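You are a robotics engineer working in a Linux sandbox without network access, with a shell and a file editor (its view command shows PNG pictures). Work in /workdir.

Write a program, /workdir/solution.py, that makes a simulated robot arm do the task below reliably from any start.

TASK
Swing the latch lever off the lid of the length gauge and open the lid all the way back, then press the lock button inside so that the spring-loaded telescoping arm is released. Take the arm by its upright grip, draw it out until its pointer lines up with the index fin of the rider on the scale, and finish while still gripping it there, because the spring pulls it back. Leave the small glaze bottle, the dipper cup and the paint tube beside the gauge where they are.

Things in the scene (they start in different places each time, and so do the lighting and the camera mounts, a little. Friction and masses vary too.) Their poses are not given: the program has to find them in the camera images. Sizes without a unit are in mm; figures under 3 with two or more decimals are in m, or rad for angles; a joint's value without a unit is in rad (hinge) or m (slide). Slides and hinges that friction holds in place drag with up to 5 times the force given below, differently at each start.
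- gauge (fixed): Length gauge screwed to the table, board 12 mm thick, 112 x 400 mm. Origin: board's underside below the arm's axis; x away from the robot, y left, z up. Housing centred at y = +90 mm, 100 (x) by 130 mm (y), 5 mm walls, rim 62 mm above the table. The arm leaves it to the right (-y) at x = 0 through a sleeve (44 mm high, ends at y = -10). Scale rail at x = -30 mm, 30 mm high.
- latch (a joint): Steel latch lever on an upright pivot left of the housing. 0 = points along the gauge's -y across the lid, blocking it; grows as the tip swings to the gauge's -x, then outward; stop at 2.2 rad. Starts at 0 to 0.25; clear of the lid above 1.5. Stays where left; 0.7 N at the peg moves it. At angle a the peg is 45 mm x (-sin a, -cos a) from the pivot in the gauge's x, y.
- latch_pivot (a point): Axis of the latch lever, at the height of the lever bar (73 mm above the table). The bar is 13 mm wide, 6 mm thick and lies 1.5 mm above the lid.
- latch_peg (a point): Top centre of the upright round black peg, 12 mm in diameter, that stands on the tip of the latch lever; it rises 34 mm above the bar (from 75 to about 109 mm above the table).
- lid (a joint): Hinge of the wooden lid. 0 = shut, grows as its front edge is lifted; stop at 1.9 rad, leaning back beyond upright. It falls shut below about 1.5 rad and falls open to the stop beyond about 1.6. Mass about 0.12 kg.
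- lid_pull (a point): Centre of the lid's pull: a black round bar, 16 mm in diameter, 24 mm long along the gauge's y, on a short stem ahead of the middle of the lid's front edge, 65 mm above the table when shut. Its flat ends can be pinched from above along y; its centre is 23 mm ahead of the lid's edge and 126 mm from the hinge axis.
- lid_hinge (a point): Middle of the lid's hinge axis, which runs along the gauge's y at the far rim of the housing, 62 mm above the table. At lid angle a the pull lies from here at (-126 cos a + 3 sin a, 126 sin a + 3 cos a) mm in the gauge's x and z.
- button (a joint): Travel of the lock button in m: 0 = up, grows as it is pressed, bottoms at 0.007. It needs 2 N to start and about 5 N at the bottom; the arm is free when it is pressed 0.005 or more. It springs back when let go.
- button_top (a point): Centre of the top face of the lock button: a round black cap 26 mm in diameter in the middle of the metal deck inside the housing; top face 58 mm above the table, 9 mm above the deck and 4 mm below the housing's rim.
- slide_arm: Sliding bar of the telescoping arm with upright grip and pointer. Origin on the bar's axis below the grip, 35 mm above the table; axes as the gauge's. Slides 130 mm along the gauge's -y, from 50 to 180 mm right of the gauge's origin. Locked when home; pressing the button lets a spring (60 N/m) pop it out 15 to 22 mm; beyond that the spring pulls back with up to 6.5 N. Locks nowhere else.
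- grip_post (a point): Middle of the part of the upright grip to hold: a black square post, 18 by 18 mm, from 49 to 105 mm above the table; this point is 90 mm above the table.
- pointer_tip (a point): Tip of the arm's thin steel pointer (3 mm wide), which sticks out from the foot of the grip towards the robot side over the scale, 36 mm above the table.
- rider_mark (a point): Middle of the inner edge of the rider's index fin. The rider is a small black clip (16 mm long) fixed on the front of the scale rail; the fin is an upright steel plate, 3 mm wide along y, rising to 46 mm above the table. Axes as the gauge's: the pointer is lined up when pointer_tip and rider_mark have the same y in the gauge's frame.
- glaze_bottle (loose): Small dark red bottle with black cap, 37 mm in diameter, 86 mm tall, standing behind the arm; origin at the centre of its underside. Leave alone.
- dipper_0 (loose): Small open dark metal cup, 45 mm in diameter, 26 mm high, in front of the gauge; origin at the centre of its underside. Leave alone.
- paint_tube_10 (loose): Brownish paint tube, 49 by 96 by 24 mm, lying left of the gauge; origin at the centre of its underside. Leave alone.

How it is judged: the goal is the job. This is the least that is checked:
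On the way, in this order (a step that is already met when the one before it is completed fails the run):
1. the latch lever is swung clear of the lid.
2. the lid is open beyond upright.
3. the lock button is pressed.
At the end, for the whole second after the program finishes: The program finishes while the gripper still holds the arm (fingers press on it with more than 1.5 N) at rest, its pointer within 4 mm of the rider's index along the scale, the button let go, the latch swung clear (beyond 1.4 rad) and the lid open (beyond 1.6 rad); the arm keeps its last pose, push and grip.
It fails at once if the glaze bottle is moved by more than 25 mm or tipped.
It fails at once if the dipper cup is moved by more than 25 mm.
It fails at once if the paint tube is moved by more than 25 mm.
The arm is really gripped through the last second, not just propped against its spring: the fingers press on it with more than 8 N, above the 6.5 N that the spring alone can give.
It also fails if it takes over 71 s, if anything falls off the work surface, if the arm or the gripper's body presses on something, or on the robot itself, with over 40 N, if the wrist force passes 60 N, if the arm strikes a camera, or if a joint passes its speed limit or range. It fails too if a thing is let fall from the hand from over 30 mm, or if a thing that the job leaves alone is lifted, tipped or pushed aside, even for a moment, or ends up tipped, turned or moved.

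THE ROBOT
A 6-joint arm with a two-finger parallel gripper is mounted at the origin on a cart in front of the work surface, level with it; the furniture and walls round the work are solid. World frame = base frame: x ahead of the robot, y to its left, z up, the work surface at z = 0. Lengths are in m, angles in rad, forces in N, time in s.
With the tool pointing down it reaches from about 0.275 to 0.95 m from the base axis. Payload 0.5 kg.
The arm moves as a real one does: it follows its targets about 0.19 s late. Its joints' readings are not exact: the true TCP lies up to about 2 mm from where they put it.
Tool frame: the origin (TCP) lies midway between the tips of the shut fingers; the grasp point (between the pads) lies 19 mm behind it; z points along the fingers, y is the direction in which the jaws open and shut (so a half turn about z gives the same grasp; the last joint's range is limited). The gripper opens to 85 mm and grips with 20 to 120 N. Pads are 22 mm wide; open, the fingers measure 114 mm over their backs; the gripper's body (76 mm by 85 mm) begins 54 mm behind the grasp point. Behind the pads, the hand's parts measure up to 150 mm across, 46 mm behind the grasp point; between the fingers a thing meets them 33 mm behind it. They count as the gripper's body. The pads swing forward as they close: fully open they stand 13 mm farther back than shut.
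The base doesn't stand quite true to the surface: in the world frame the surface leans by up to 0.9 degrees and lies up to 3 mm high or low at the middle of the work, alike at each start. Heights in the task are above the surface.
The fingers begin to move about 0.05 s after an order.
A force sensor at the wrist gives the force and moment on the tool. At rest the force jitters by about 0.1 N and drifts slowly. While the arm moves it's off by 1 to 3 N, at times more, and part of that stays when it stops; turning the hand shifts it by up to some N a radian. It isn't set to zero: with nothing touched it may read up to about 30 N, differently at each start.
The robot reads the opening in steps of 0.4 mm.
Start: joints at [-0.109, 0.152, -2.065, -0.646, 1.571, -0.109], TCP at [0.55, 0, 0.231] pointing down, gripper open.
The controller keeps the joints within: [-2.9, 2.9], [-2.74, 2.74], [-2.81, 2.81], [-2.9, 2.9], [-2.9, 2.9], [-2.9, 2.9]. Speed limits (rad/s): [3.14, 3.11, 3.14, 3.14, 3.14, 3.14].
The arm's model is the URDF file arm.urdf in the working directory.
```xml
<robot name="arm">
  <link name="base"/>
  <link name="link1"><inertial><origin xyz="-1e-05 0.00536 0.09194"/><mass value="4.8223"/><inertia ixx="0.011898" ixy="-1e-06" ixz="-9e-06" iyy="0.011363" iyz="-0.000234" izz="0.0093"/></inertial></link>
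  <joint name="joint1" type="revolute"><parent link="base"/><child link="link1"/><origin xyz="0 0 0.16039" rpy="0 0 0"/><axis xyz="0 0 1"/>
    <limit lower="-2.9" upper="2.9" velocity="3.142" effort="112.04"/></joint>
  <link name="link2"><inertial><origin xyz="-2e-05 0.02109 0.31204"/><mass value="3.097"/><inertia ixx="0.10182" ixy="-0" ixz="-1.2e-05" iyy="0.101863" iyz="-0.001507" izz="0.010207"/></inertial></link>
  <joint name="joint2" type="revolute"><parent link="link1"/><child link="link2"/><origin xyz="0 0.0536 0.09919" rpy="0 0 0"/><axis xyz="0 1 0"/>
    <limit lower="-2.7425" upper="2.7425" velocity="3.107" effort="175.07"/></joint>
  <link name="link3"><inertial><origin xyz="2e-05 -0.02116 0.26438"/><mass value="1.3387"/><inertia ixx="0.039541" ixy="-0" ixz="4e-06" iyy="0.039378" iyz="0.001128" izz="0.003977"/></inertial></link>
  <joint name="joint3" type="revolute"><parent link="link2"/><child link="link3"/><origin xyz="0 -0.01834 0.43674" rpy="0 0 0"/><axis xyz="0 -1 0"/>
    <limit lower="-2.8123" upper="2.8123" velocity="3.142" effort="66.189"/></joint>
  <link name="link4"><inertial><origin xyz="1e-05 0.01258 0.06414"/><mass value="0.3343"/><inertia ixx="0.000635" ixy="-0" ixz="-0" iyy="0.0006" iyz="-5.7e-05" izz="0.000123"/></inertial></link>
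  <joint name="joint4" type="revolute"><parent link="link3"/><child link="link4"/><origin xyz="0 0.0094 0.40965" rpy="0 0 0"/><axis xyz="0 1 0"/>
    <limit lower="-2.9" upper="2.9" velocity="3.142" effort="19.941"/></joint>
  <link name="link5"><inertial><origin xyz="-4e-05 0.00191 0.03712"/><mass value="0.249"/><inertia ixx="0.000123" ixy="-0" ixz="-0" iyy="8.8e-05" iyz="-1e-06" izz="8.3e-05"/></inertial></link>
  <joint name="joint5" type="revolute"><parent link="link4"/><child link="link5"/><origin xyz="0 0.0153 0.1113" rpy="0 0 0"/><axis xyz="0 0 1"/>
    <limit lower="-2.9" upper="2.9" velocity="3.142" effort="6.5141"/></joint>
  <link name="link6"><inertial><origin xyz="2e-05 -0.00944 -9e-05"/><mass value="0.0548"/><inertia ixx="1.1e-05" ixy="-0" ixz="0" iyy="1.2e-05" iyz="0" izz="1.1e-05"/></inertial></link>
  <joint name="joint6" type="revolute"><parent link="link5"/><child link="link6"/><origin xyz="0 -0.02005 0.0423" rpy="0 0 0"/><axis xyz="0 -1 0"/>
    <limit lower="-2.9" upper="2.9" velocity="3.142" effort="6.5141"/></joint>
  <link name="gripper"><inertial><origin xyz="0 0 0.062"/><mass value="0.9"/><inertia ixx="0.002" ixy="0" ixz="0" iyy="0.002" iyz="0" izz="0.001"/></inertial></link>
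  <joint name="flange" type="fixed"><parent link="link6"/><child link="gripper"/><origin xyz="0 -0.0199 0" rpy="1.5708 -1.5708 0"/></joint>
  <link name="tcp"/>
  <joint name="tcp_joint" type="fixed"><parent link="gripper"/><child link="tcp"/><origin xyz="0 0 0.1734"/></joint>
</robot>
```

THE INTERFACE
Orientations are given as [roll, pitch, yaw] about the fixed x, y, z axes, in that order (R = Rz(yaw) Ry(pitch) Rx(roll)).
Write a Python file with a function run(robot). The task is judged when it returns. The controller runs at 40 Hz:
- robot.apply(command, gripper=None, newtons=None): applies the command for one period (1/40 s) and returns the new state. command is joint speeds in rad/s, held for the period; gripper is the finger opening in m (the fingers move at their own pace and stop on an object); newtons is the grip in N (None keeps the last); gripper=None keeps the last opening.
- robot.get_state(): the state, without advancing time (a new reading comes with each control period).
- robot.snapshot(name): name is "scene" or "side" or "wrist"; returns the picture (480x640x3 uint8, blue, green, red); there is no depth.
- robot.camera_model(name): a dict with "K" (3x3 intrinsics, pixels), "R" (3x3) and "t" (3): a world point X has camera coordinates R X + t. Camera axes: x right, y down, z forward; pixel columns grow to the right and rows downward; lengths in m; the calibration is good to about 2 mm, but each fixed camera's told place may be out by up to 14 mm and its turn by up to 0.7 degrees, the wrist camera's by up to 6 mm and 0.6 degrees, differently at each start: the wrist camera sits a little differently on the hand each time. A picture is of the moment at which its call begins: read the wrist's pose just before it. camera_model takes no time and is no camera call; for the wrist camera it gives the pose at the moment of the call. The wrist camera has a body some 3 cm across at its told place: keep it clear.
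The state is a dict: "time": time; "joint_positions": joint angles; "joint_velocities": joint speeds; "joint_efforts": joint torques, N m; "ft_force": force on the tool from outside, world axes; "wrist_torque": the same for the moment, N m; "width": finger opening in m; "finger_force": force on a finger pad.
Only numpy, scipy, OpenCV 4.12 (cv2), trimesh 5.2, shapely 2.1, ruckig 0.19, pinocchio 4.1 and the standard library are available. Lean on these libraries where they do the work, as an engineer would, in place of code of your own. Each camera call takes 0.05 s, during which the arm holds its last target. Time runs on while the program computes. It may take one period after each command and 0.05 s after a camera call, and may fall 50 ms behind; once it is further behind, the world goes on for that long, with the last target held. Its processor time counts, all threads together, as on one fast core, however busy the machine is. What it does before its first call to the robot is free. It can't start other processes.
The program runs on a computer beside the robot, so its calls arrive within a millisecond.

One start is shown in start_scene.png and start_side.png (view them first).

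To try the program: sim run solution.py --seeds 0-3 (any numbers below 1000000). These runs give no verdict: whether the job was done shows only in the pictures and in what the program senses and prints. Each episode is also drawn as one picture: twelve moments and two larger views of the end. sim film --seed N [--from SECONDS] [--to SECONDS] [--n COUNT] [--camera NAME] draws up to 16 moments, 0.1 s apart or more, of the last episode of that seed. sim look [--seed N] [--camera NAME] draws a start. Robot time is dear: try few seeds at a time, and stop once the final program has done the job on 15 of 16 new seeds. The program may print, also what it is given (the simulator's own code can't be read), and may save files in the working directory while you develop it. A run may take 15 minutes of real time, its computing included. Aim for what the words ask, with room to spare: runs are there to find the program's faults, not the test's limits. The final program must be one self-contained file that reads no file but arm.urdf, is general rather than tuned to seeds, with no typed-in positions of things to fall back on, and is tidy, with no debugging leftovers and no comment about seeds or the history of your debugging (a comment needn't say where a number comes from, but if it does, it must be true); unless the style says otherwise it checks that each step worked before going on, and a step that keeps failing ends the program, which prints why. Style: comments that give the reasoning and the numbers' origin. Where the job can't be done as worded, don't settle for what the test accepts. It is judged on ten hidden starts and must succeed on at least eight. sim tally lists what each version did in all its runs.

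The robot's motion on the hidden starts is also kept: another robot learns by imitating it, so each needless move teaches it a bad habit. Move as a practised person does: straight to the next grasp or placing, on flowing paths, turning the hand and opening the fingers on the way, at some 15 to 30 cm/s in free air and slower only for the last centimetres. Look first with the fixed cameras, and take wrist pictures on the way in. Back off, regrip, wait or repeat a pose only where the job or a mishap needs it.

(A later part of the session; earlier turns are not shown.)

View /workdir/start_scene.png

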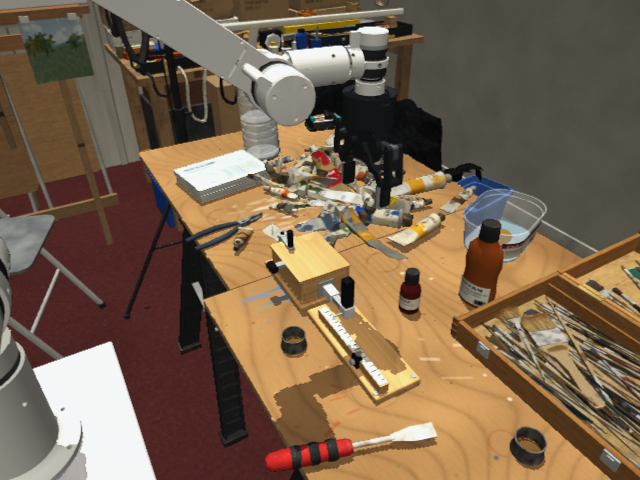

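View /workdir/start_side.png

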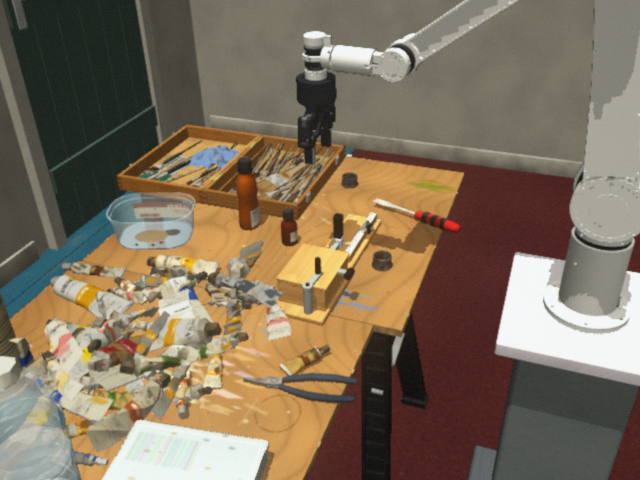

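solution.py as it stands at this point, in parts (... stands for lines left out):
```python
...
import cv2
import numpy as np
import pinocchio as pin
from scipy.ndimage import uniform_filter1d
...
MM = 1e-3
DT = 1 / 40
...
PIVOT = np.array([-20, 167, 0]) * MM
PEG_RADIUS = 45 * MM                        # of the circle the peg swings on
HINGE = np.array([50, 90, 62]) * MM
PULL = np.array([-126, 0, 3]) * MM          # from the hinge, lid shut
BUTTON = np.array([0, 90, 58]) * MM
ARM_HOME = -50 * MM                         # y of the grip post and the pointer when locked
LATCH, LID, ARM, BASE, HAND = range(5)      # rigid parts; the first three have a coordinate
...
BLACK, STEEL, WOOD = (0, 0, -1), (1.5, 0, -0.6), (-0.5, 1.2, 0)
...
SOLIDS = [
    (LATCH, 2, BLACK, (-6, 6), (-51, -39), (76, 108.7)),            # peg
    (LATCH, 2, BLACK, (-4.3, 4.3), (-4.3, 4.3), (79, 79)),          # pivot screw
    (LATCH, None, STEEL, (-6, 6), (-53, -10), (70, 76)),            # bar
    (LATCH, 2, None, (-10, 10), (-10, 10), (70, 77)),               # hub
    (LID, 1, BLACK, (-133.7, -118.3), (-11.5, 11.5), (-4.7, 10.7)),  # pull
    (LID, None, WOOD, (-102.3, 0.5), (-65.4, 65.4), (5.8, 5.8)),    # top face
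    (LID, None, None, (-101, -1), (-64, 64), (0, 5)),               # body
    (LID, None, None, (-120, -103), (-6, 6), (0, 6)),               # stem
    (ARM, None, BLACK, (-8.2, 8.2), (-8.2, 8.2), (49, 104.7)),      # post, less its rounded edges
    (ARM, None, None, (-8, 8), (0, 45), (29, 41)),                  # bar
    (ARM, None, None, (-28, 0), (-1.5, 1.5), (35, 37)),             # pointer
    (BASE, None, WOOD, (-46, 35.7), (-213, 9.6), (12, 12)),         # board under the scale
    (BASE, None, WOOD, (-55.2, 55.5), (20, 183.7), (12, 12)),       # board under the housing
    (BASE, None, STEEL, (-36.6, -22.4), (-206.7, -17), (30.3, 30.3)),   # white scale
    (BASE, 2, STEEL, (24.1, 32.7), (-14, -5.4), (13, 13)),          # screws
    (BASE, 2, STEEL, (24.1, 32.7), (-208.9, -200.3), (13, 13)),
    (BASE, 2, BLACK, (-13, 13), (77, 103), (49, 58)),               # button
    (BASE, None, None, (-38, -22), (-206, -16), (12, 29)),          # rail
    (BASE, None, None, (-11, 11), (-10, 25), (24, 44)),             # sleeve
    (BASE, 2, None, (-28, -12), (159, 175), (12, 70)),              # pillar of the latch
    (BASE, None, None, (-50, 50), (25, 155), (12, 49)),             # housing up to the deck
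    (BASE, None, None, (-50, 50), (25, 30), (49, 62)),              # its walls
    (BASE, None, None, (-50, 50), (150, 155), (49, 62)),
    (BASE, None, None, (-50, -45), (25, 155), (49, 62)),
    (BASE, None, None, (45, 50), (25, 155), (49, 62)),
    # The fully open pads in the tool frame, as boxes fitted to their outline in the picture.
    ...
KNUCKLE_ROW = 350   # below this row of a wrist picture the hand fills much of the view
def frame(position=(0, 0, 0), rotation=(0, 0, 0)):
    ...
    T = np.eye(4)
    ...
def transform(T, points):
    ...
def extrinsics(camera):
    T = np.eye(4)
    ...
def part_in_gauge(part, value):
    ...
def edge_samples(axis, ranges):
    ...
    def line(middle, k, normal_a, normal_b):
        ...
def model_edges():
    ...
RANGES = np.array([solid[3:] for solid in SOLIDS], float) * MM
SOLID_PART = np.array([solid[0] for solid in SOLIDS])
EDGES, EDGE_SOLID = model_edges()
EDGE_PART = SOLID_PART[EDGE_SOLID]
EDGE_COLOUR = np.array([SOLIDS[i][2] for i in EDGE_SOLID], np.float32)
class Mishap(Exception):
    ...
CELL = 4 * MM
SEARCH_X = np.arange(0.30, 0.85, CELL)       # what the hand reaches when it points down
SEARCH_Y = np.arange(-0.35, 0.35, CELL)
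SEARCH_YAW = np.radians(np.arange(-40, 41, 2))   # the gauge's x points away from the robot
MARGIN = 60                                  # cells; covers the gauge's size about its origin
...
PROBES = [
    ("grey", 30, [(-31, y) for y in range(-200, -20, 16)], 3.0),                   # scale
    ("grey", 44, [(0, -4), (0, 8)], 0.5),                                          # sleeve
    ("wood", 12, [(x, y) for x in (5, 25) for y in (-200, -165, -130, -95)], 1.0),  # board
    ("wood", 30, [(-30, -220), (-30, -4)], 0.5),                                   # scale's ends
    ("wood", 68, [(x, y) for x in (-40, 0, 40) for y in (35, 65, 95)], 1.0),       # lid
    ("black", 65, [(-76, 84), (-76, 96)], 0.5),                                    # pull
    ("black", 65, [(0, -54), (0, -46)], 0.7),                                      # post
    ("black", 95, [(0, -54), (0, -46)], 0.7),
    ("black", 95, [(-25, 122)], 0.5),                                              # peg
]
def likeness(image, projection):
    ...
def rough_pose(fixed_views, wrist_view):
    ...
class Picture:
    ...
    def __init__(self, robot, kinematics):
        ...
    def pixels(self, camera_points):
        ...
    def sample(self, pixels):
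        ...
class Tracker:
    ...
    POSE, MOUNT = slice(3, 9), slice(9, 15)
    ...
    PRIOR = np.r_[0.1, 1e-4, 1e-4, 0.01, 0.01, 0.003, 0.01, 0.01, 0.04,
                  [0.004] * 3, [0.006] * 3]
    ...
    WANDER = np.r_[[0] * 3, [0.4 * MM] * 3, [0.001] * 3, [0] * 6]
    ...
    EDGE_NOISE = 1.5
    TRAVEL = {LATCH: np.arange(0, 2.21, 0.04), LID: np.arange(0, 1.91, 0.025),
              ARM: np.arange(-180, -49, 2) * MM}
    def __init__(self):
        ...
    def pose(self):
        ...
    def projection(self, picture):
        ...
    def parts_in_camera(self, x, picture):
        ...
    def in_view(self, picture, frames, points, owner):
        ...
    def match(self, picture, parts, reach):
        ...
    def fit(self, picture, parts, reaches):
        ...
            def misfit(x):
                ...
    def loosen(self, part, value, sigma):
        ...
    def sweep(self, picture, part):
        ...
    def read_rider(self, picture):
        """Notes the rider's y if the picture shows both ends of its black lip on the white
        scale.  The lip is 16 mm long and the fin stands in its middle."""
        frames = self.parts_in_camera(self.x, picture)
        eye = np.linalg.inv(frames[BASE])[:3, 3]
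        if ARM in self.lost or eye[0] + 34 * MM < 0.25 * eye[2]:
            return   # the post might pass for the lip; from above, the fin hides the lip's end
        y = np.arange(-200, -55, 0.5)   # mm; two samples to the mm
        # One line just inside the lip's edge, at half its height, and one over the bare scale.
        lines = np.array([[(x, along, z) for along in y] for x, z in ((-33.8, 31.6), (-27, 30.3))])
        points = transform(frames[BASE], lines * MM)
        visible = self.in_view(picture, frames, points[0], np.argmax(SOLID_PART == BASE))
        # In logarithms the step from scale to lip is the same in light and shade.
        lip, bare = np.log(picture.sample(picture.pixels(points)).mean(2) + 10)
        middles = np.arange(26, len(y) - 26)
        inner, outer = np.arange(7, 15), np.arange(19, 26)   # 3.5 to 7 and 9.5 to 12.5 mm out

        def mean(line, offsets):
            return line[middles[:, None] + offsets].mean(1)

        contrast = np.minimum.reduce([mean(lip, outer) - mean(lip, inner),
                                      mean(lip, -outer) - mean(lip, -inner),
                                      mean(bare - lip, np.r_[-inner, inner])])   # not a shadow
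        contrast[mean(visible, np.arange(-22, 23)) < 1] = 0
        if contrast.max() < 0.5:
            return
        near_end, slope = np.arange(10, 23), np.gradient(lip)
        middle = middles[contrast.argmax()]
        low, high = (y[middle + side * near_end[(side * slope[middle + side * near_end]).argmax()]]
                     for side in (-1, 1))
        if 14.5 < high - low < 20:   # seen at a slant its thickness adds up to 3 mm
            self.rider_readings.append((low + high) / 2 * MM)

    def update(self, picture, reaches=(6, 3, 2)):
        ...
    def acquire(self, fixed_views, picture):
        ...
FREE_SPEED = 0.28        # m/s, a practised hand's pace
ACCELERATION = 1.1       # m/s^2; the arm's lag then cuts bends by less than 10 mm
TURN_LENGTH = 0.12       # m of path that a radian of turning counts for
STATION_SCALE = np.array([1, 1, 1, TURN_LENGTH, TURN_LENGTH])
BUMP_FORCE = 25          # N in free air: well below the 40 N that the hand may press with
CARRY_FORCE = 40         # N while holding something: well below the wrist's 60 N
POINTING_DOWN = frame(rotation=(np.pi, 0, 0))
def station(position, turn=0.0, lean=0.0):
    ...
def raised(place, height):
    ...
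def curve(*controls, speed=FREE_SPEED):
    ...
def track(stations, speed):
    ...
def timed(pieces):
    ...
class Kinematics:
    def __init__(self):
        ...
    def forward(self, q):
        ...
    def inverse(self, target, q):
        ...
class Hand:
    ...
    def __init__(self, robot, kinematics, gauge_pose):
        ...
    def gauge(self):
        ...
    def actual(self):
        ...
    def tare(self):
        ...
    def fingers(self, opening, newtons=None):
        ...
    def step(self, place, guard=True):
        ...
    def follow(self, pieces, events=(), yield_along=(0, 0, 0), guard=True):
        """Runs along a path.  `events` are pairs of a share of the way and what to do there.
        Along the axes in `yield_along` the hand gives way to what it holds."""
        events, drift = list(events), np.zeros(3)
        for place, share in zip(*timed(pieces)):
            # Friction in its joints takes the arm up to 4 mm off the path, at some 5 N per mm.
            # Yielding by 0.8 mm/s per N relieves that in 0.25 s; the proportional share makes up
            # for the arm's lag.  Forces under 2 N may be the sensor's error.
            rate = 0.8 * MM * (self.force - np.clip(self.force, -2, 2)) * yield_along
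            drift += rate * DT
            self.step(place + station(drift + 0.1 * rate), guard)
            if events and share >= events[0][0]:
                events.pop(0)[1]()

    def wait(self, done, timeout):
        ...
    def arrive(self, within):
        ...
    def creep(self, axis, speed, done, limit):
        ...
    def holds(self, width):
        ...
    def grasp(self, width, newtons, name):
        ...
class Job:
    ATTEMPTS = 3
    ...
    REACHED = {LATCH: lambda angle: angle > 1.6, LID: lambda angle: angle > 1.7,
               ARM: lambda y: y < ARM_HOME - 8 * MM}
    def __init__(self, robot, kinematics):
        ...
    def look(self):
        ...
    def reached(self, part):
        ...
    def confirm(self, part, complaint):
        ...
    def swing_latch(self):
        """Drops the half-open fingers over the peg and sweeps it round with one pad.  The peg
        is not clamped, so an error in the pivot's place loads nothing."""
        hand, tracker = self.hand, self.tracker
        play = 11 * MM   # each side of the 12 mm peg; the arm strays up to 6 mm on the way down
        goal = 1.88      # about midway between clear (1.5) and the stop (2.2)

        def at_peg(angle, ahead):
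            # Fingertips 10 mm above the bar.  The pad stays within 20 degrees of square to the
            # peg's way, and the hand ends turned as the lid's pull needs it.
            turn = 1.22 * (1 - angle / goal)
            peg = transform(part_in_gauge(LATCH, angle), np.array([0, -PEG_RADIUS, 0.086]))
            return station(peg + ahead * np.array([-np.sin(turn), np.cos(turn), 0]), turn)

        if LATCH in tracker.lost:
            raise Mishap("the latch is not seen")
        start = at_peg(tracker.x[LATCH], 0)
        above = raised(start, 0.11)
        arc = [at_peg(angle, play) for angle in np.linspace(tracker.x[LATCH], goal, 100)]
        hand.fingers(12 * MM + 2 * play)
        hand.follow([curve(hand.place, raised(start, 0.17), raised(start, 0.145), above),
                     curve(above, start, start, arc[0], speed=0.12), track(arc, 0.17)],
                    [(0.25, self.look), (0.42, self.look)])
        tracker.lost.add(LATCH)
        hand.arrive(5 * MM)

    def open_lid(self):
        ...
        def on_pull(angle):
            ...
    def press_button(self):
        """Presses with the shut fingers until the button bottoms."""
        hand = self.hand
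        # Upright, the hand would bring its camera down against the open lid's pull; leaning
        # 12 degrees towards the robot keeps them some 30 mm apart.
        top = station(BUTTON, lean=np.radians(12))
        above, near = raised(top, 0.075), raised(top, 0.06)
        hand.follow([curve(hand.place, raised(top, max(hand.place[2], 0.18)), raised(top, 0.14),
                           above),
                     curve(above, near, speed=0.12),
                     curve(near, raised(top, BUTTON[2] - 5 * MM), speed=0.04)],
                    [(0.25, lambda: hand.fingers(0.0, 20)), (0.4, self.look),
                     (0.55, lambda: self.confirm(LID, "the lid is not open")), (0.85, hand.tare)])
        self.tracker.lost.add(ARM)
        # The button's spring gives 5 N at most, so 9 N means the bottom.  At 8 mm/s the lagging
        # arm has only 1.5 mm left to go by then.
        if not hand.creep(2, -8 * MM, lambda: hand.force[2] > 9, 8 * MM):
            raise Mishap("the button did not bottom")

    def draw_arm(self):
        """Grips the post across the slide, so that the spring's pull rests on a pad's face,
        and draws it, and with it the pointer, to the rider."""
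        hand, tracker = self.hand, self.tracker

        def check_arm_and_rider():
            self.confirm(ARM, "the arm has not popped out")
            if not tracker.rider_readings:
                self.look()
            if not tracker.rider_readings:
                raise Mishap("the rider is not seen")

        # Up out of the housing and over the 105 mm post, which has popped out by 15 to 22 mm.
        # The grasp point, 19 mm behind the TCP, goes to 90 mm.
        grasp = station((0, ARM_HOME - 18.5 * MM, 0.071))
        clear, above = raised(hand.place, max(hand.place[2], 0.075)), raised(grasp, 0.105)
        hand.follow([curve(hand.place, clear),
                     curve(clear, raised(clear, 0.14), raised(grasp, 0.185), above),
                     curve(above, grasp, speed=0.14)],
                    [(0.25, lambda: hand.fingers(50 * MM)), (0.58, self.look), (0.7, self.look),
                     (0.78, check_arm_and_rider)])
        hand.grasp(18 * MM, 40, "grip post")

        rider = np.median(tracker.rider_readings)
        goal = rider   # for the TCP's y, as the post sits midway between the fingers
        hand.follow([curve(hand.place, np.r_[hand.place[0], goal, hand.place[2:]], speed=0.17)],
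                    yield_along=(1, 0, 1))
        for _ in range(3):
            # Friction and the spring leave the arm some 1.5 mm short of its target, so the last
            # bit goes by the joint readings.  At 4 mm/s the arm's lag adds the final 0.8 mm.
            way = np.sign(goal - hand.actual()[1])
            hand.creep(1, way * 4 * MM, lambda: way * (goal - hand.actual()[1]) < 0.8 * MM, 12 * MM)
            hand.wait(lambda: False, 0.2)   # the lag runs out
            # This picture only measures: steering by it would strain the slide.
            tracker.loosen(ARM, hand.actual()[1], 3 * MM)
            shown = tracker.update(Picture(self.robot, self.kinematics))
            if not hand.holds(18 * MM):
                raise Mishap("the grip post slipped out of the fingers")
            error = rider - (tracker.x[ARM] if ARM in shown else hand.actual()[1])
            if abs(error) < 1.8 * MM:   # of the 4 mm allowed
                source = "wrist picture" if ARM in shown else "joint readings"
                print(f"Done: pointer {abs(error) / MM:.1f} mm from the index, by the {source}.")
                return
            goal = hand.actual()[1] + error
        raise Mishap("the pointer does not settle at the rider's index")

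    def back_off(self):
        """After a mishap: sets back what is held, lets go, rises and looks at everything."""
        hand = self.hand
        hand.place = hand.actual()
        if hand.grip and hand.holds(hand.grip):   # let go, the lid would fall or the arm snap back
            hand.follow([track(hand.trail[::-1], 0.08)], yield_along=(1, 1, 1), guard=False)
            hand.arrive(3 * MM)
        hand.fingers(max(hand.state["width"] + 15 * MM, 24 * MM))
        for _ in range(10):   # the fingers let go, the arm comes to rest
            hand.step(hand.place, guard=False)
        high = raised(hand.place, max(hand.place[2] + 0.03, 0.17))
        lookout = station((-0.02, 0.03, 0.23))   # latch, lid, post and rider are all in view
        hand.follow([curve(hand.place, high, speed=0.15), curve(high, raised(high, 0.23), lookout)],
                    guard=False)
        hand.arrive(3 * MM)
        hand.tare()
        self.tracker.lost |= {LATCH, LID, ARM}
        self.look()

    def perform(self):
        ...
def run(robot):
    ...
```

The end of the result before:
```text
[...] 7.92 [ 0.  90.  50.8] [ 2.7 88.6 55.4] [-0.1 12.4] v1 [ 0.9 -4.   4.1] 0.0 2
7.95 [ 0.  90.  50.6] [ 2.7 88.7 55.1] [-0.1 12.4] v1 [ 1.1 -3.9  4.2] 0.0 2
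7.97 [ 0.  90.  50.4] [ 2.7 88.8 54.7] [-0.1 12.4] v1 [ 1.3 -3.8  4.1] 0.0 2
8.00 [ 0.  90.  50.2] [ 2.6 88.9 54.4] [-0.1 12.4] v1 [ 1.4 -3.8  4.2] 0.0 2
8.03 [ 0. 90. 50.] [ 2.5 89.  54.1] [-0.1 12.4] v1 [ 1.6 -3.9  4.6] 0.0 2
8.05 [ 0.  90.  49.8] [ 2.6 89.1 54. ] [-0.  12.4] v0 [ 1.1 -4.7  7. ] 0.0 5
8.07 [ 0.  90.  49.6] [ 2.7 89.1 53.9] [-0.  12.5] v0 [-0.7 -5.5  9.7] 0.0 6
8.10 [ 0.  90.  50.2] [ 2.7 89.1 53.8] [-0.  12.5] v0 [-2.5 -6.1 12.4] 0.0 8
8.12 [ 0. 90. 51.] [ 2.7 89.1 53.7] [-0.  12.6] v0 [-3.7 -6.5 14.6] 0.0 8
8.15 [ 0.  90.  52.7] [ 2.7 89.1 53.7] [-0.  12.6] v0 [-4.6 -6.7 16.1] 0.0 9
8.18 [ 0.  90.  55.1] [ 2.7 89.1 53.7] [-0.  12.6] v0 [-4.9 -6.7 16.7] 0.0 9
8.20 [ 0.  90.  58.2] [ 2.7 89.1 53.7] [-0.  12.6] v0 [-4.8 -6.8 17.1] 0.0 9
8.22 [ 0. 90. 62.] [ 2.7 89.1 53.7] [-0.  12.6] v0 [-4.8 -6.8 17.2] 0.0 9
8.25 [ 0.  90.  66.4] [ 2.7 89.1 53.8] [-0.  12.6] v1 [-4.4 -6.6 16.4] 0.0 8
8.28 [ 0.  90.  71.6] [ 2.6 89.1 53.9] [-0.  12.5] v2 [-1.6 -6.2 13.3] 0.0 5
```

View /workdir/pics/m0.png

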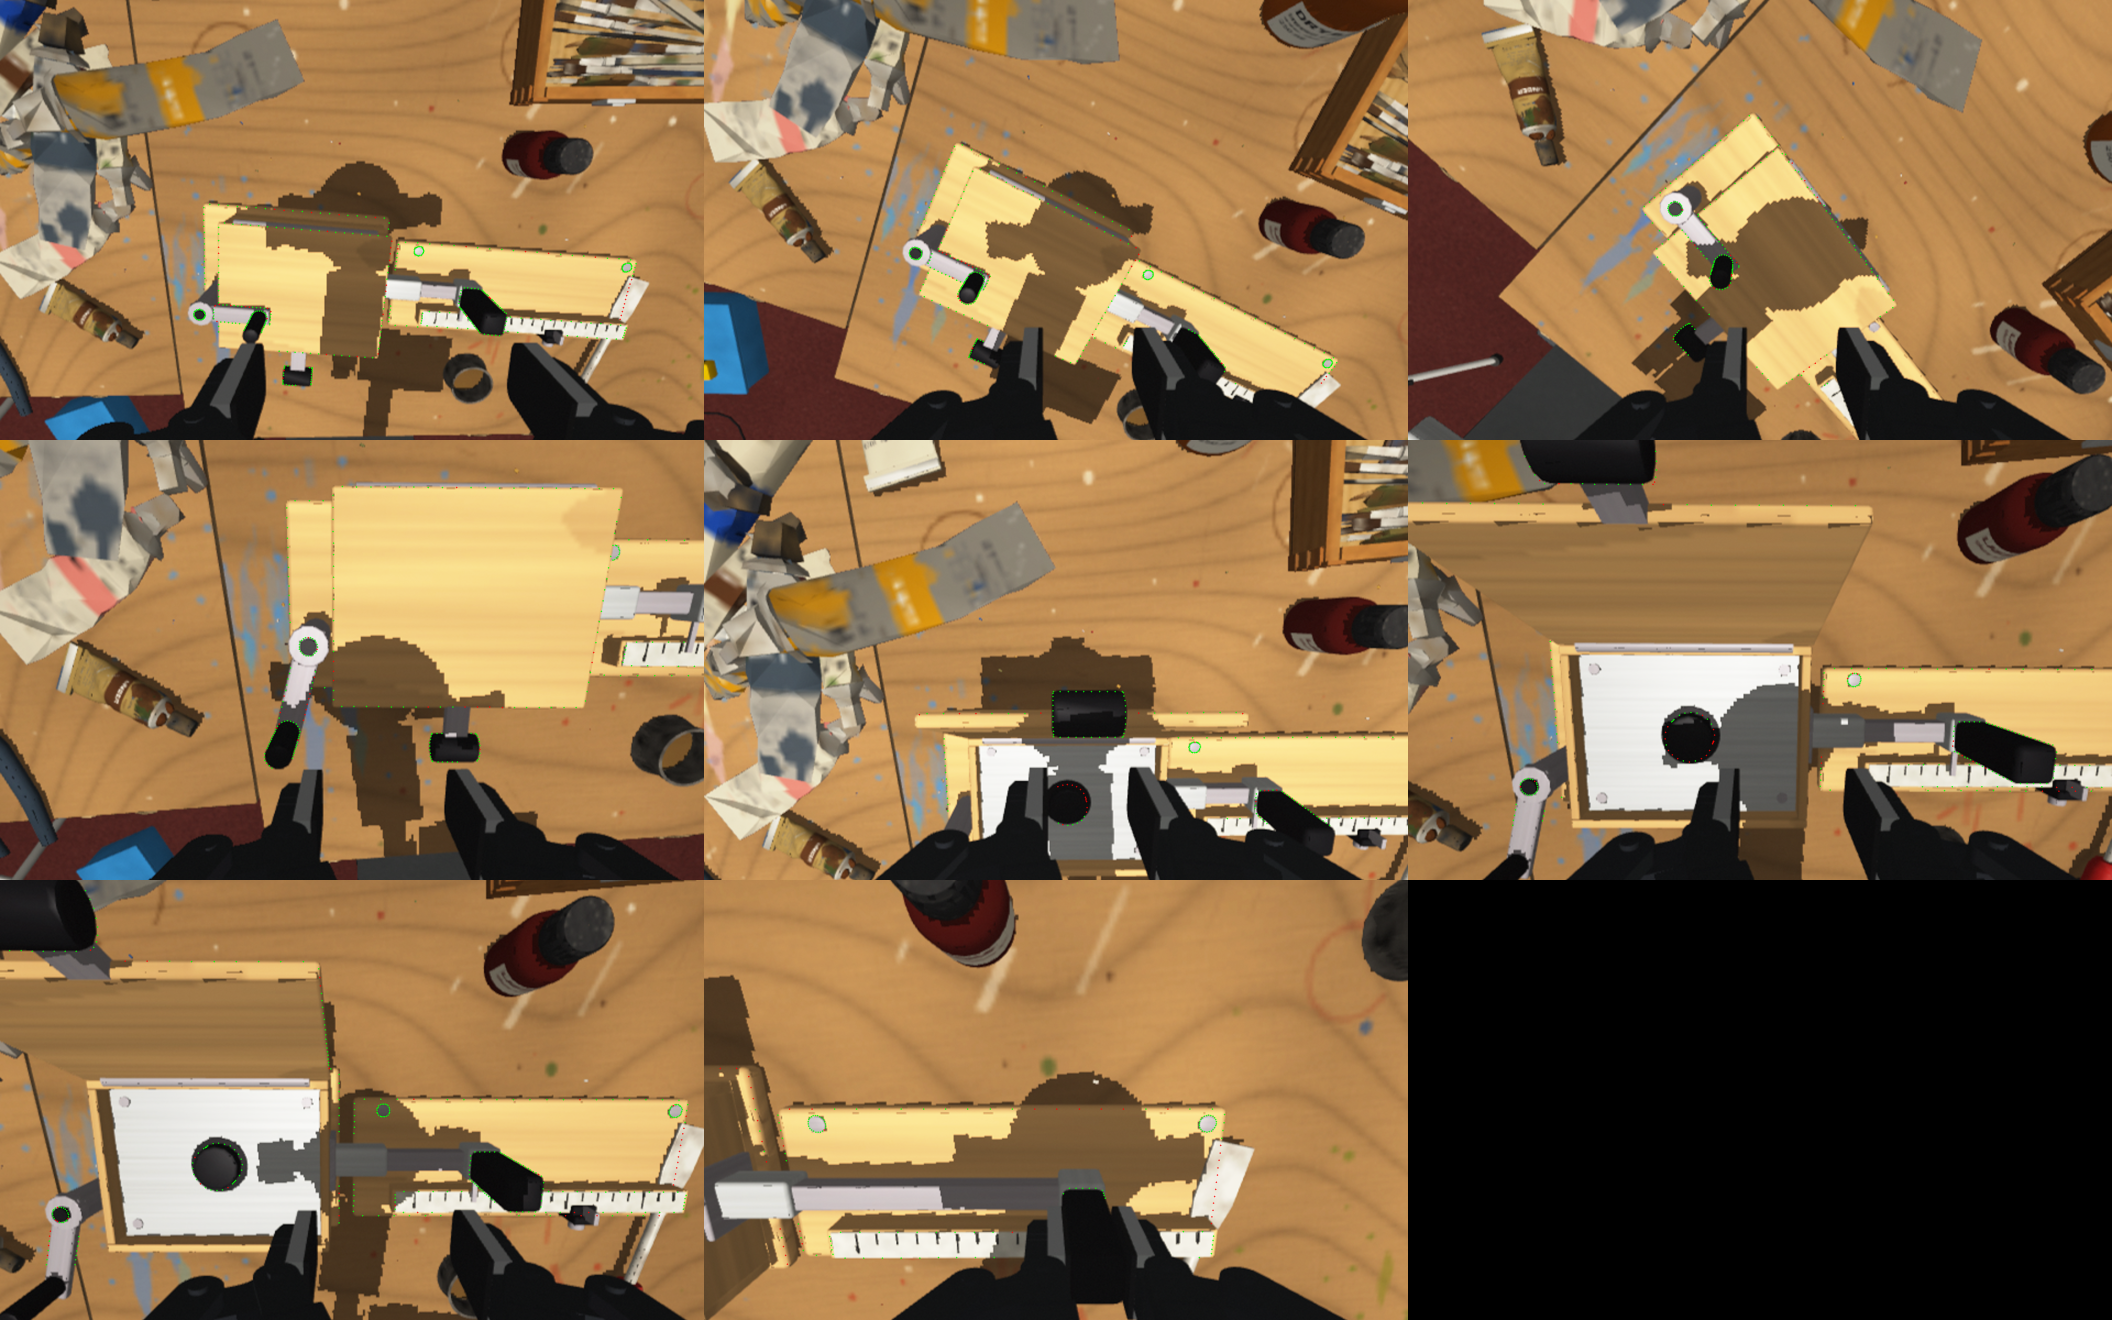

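```bash
cd /workdir; cat > rid.py <<'E'
import glob,pickle
src=open('solution.py').read().replace("        if contrast.max() < 0.5:","        print('  c%.2f@%.0f'%(contrast.max(),y[middles[contrast.argmax()]]),end='');G.append((lip,visible))\n        if contrast.max() < 0.5:").replace("        if 14.5 <","        print(' w%.1f'%(high-low),end='')\n        if 14.5 <")
G=[];exec(src)
for f in sorted(glob.glob('data/r4*.pkl')):
    L=pickle.load(open(f,'rb'));print(f,end='')
    for i,p in enumerate(L['pics'][:8]):
        tr=Tracker();tr.x=p['x'];P=Picture.__new__(Picture);P.__dict__=p['p'];print(' |',end='');tr.read_rider(P)
        if tr.rider_readings:print(' =%.1f'%(tr.rider_readings[0]*1e3),end='')
        if '41831' in f and i==0:g=G[-1]
    print()
print((np.exp(g[0][90:150])-10).round())
E
python3 rid.py
```

```text
data/r41796.pkl |  c1.59@-130 w16.5 =-129.2 |  c0.00@-187 | | |  c0.00@-187 |  c0.00@-187 |  c1.60@-130 w16.5 =-129.2 |  c0.01@-78
data/r41831.pkl |  c0.00@-159 |  c0.00@-187 | | |  c0.00@-187 |  c0.02@-152 |  c1.52@-141 w16.5 =-140.2 |  c0.00@-80
data/r41994.pkl |  c1.58@-142 w15.5 =-143.3 |  c0.00@-187 | | |  c0.00@-187 |  c1.48@-142 w17.0 =-143.0 |  c1.52@-143 w16.5 =-143.3 |  c0.02@-78
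data/r42050.pkl |  c0.00@-110 |  c0.00@-187 | | |  c0.00@-187 |  c1.24@-146 w17.0 =-145.0 |  c1.22@-146 w16.5 =-144.8 |  c0.00@-187
data/r43239.pkl |  c1.08@-132 w16.5 =-131.8 |  c1.02@-132 w17.0 =-131.5 | | | |  c0.00@-187 |  c0.00@-187 |  c1.15@-132 w17.0 =-131.5
[233. 234. 234. 234. 234. 234. 234. 234. 234. 235. 233. 230. 193. 133.
  86.  51.  32.  33.  35.  40.  44.  52.  59.  63.  68.  68.  68.  68.
  67.  61.  56.  44.  31.  30.  30.  31.  31.  31.  31.  31.  31.  30.
  29.  26.  21.  22.  34.  70. 153. 219. 220. 217. 204. 193. 210. 228.
 232. 236. 237. 238.]
```

```bash
cd /workdir; python3 - <<'E'
s=open('solution.py').read()
def R(a,b,n=1):
    global s
    assert s.count(a)>=1,a
    s=s.replace(a,b)
R("    (BASE, 2, BLACK, (-13, 13), (77, 103), (49, 58)),               # button\n","")
R("""        hand.follow([curve(hand.place, np.r_[hand.place[0], goal, hand.place[2:]], speed=0.17)],
                    yield_along=(1, 0, 1))""","""        # Across the slide the arm gives only 1 mm to some 12 N, so yield at half the rate.
        hand.follow([curve(hand.place, np.r_[hand.place[0], goal, hand.place[2:]], speed=0.12)],
                    yield_along=(0.5, 0, 0.5))""")
R("yield_along=(1, 1, 1), guard=False","yield_along=(0.5, 0.5, 0.5), guard=False")
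R("""        Along the axes in `yield_along` the hand gives way to what it holds.""","""        `yield_along` weighs, for each axis, how readily the hand gives way to what it holds.""")
R("""            hand.follow([track(hand.trail[::-1], 0.08)], yield""","""            way_back = track(hand.trail[::-1], 0.08)
            hand.follow([way_back], yield""")
open('solution.py','w').write(s)
f=s.replace("goal = 1.88 ","goal = 1.88 if once('a') else 1.2 ").replace("            self.step(place + station(drift + 0.1 * rate), guard)\n","            self.step(place + station(drift + 0.1 * rate), guard)\n            if self.grip==24*MM and share>.4 and not once('b'): raise Mishap('injected')\n").replace("        top = station(BUTTON, lean","        ok=once('c')\n        top = station(BUTTON+(0,0,0 if ok else .012), lean").replace("raised(top, 0.075), raised(top, 0.06)","raised(top, 0.075), raised(top, 0.06 if ok else .07)").replace("raised(top, BUTTON[2] - 5 * MM)","raised(top, BUTTON[2] - 5 * MM if ok else .066)").replace("if not hand.creep(2","if ok and not hand.creep(2")
f+="\nSEEN=set()\ndef once(k):\n    r=k in SEEN;SEEN.add(k);return r\n"
open('fault.py','w').write(f+open('wrap.py').read())
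E
cat solution.py wrap.py > dev.py; sim run fault.py --seeds 2; sim run dev.py --seeds 5,7,0 | tee out.txt; python3 summ.py $(awk '/key/{print $2}' out.txt)
```

```text
seed 2: ran (25.98 s, 0.06 s of it while the program computed)
  peaks (forces smoothed over 0.04 s; joint_speed as a share of its limit): {'wrist_N': 24.22, 'joint_speed': 0.44}
  printed:
    Trying again: the latch is not clear of the lid.
    Trying again: injected.
    Trying again: the arm has not popped out.
    Done: pointer 0.0 mm from the index, by the wrist picture.
    key 41410
seed 2 drawn, picture: /workdir/pics/film_16_2.png
1 run
seed 5: ran (12.89 s, 0.07 s of it while the program computed)
  peaks (forces smoothed over 0.04 s; joint_speed as a share of its limit): {'wrist_N': 35.7, 'joint_speed': 0.42}
  printed:
    Done: pointer 0.2 mm from the index, by the wrist picture.
    key 41994
seed 7: ran (12.68 s, 0.06 s of it while the program computed)
  peaks (forces smoothed over 0.04 s; joint_speed as a share of its limit): {'wrist_N': 36.04, 'joint_speed': 0.42}
  printed:
    Done: pointer 0.3 mm from the index, by the wrist picture.
    key 41241
seed 0: ran (12.74 s, 0.07 s of it while the program computed)
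  peaks (forces smoothed over 0.04 s; joint_speed as a share of its limit): {'wrist_N': 22.72, 'joint_speed': 0.42}
  printed:
    Done: pointer 0.3 mm from the index, by the wrist picture.
    key 40714
seed 0 drawn, picture: /workdir/pics/film_19_0.png
seed 5 drawn, picture: /workdir/pics/film_19_5.png
seed 7 drawn, picture: /workdir/pics/film_19_7.png
3 run
41994 T11.4 F latch 6 lid 18 btn 19 post 37 pegerr -4.0 pull [-74.3  90.1  54.5] release 1.84 btn [ 2.8 89.7 53.5] post in [  1.5 -64.  103.5] end [   1.  -143.5   72.9]
   x [1817.4 1894.  -143.1] lost [(), (), (), (), (), (), (), ()] rider [-143.3 -143.  -143.3] [1, 1, 1, 1, 1, 2, 3, 3] armcnt 9 8 base [0.95, 0.9, 0.61, 0.63, 0.67, 0.82, 0.92, 0.88]
41241 T11.2 F latch 3 lid 17 btn 19 post 37 pegerr -4.4 pull [-74.5  90.2  54.4] release 1.84 btn [ 2.8 89.9 53.5] post in [ -0.3 -64.1 102.5] end [   0.4 -116.6   72.6]
   x [1815.2 1894.8 -116. ] lost [(), (), (), (), (), (), (), ()] rider [-116.2] [1, 1, 1, 1, 1, 1, 1, 1] armcnt 11 11 base [0.92, 0.84, 0.79, 0.73, 0.72, 0.78, 0.91, 0.78]
40714 T11.3 F latch 9 lid 22 btn 20 post 8 pegerr -5.0 pull [-73.8  90.1  54.6] release 1.85 btn [ 2.8 88.9 53.8] post in [ -0.4 -63.2 105.3] end [   1.1 -127.1   72.9]
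   x [1819.7 1893.5 -126.4] lost [(), (), (), (), (), (), (), ()] rider [-126.8 -126.5 -126.8] [1, 2, 2, 2, 2, 2, 3, 3] armcnt 10 10 base [0.85, 0.88, 0.88, 0.96, 0.83, 0.86, 0.88, 0.78]
```

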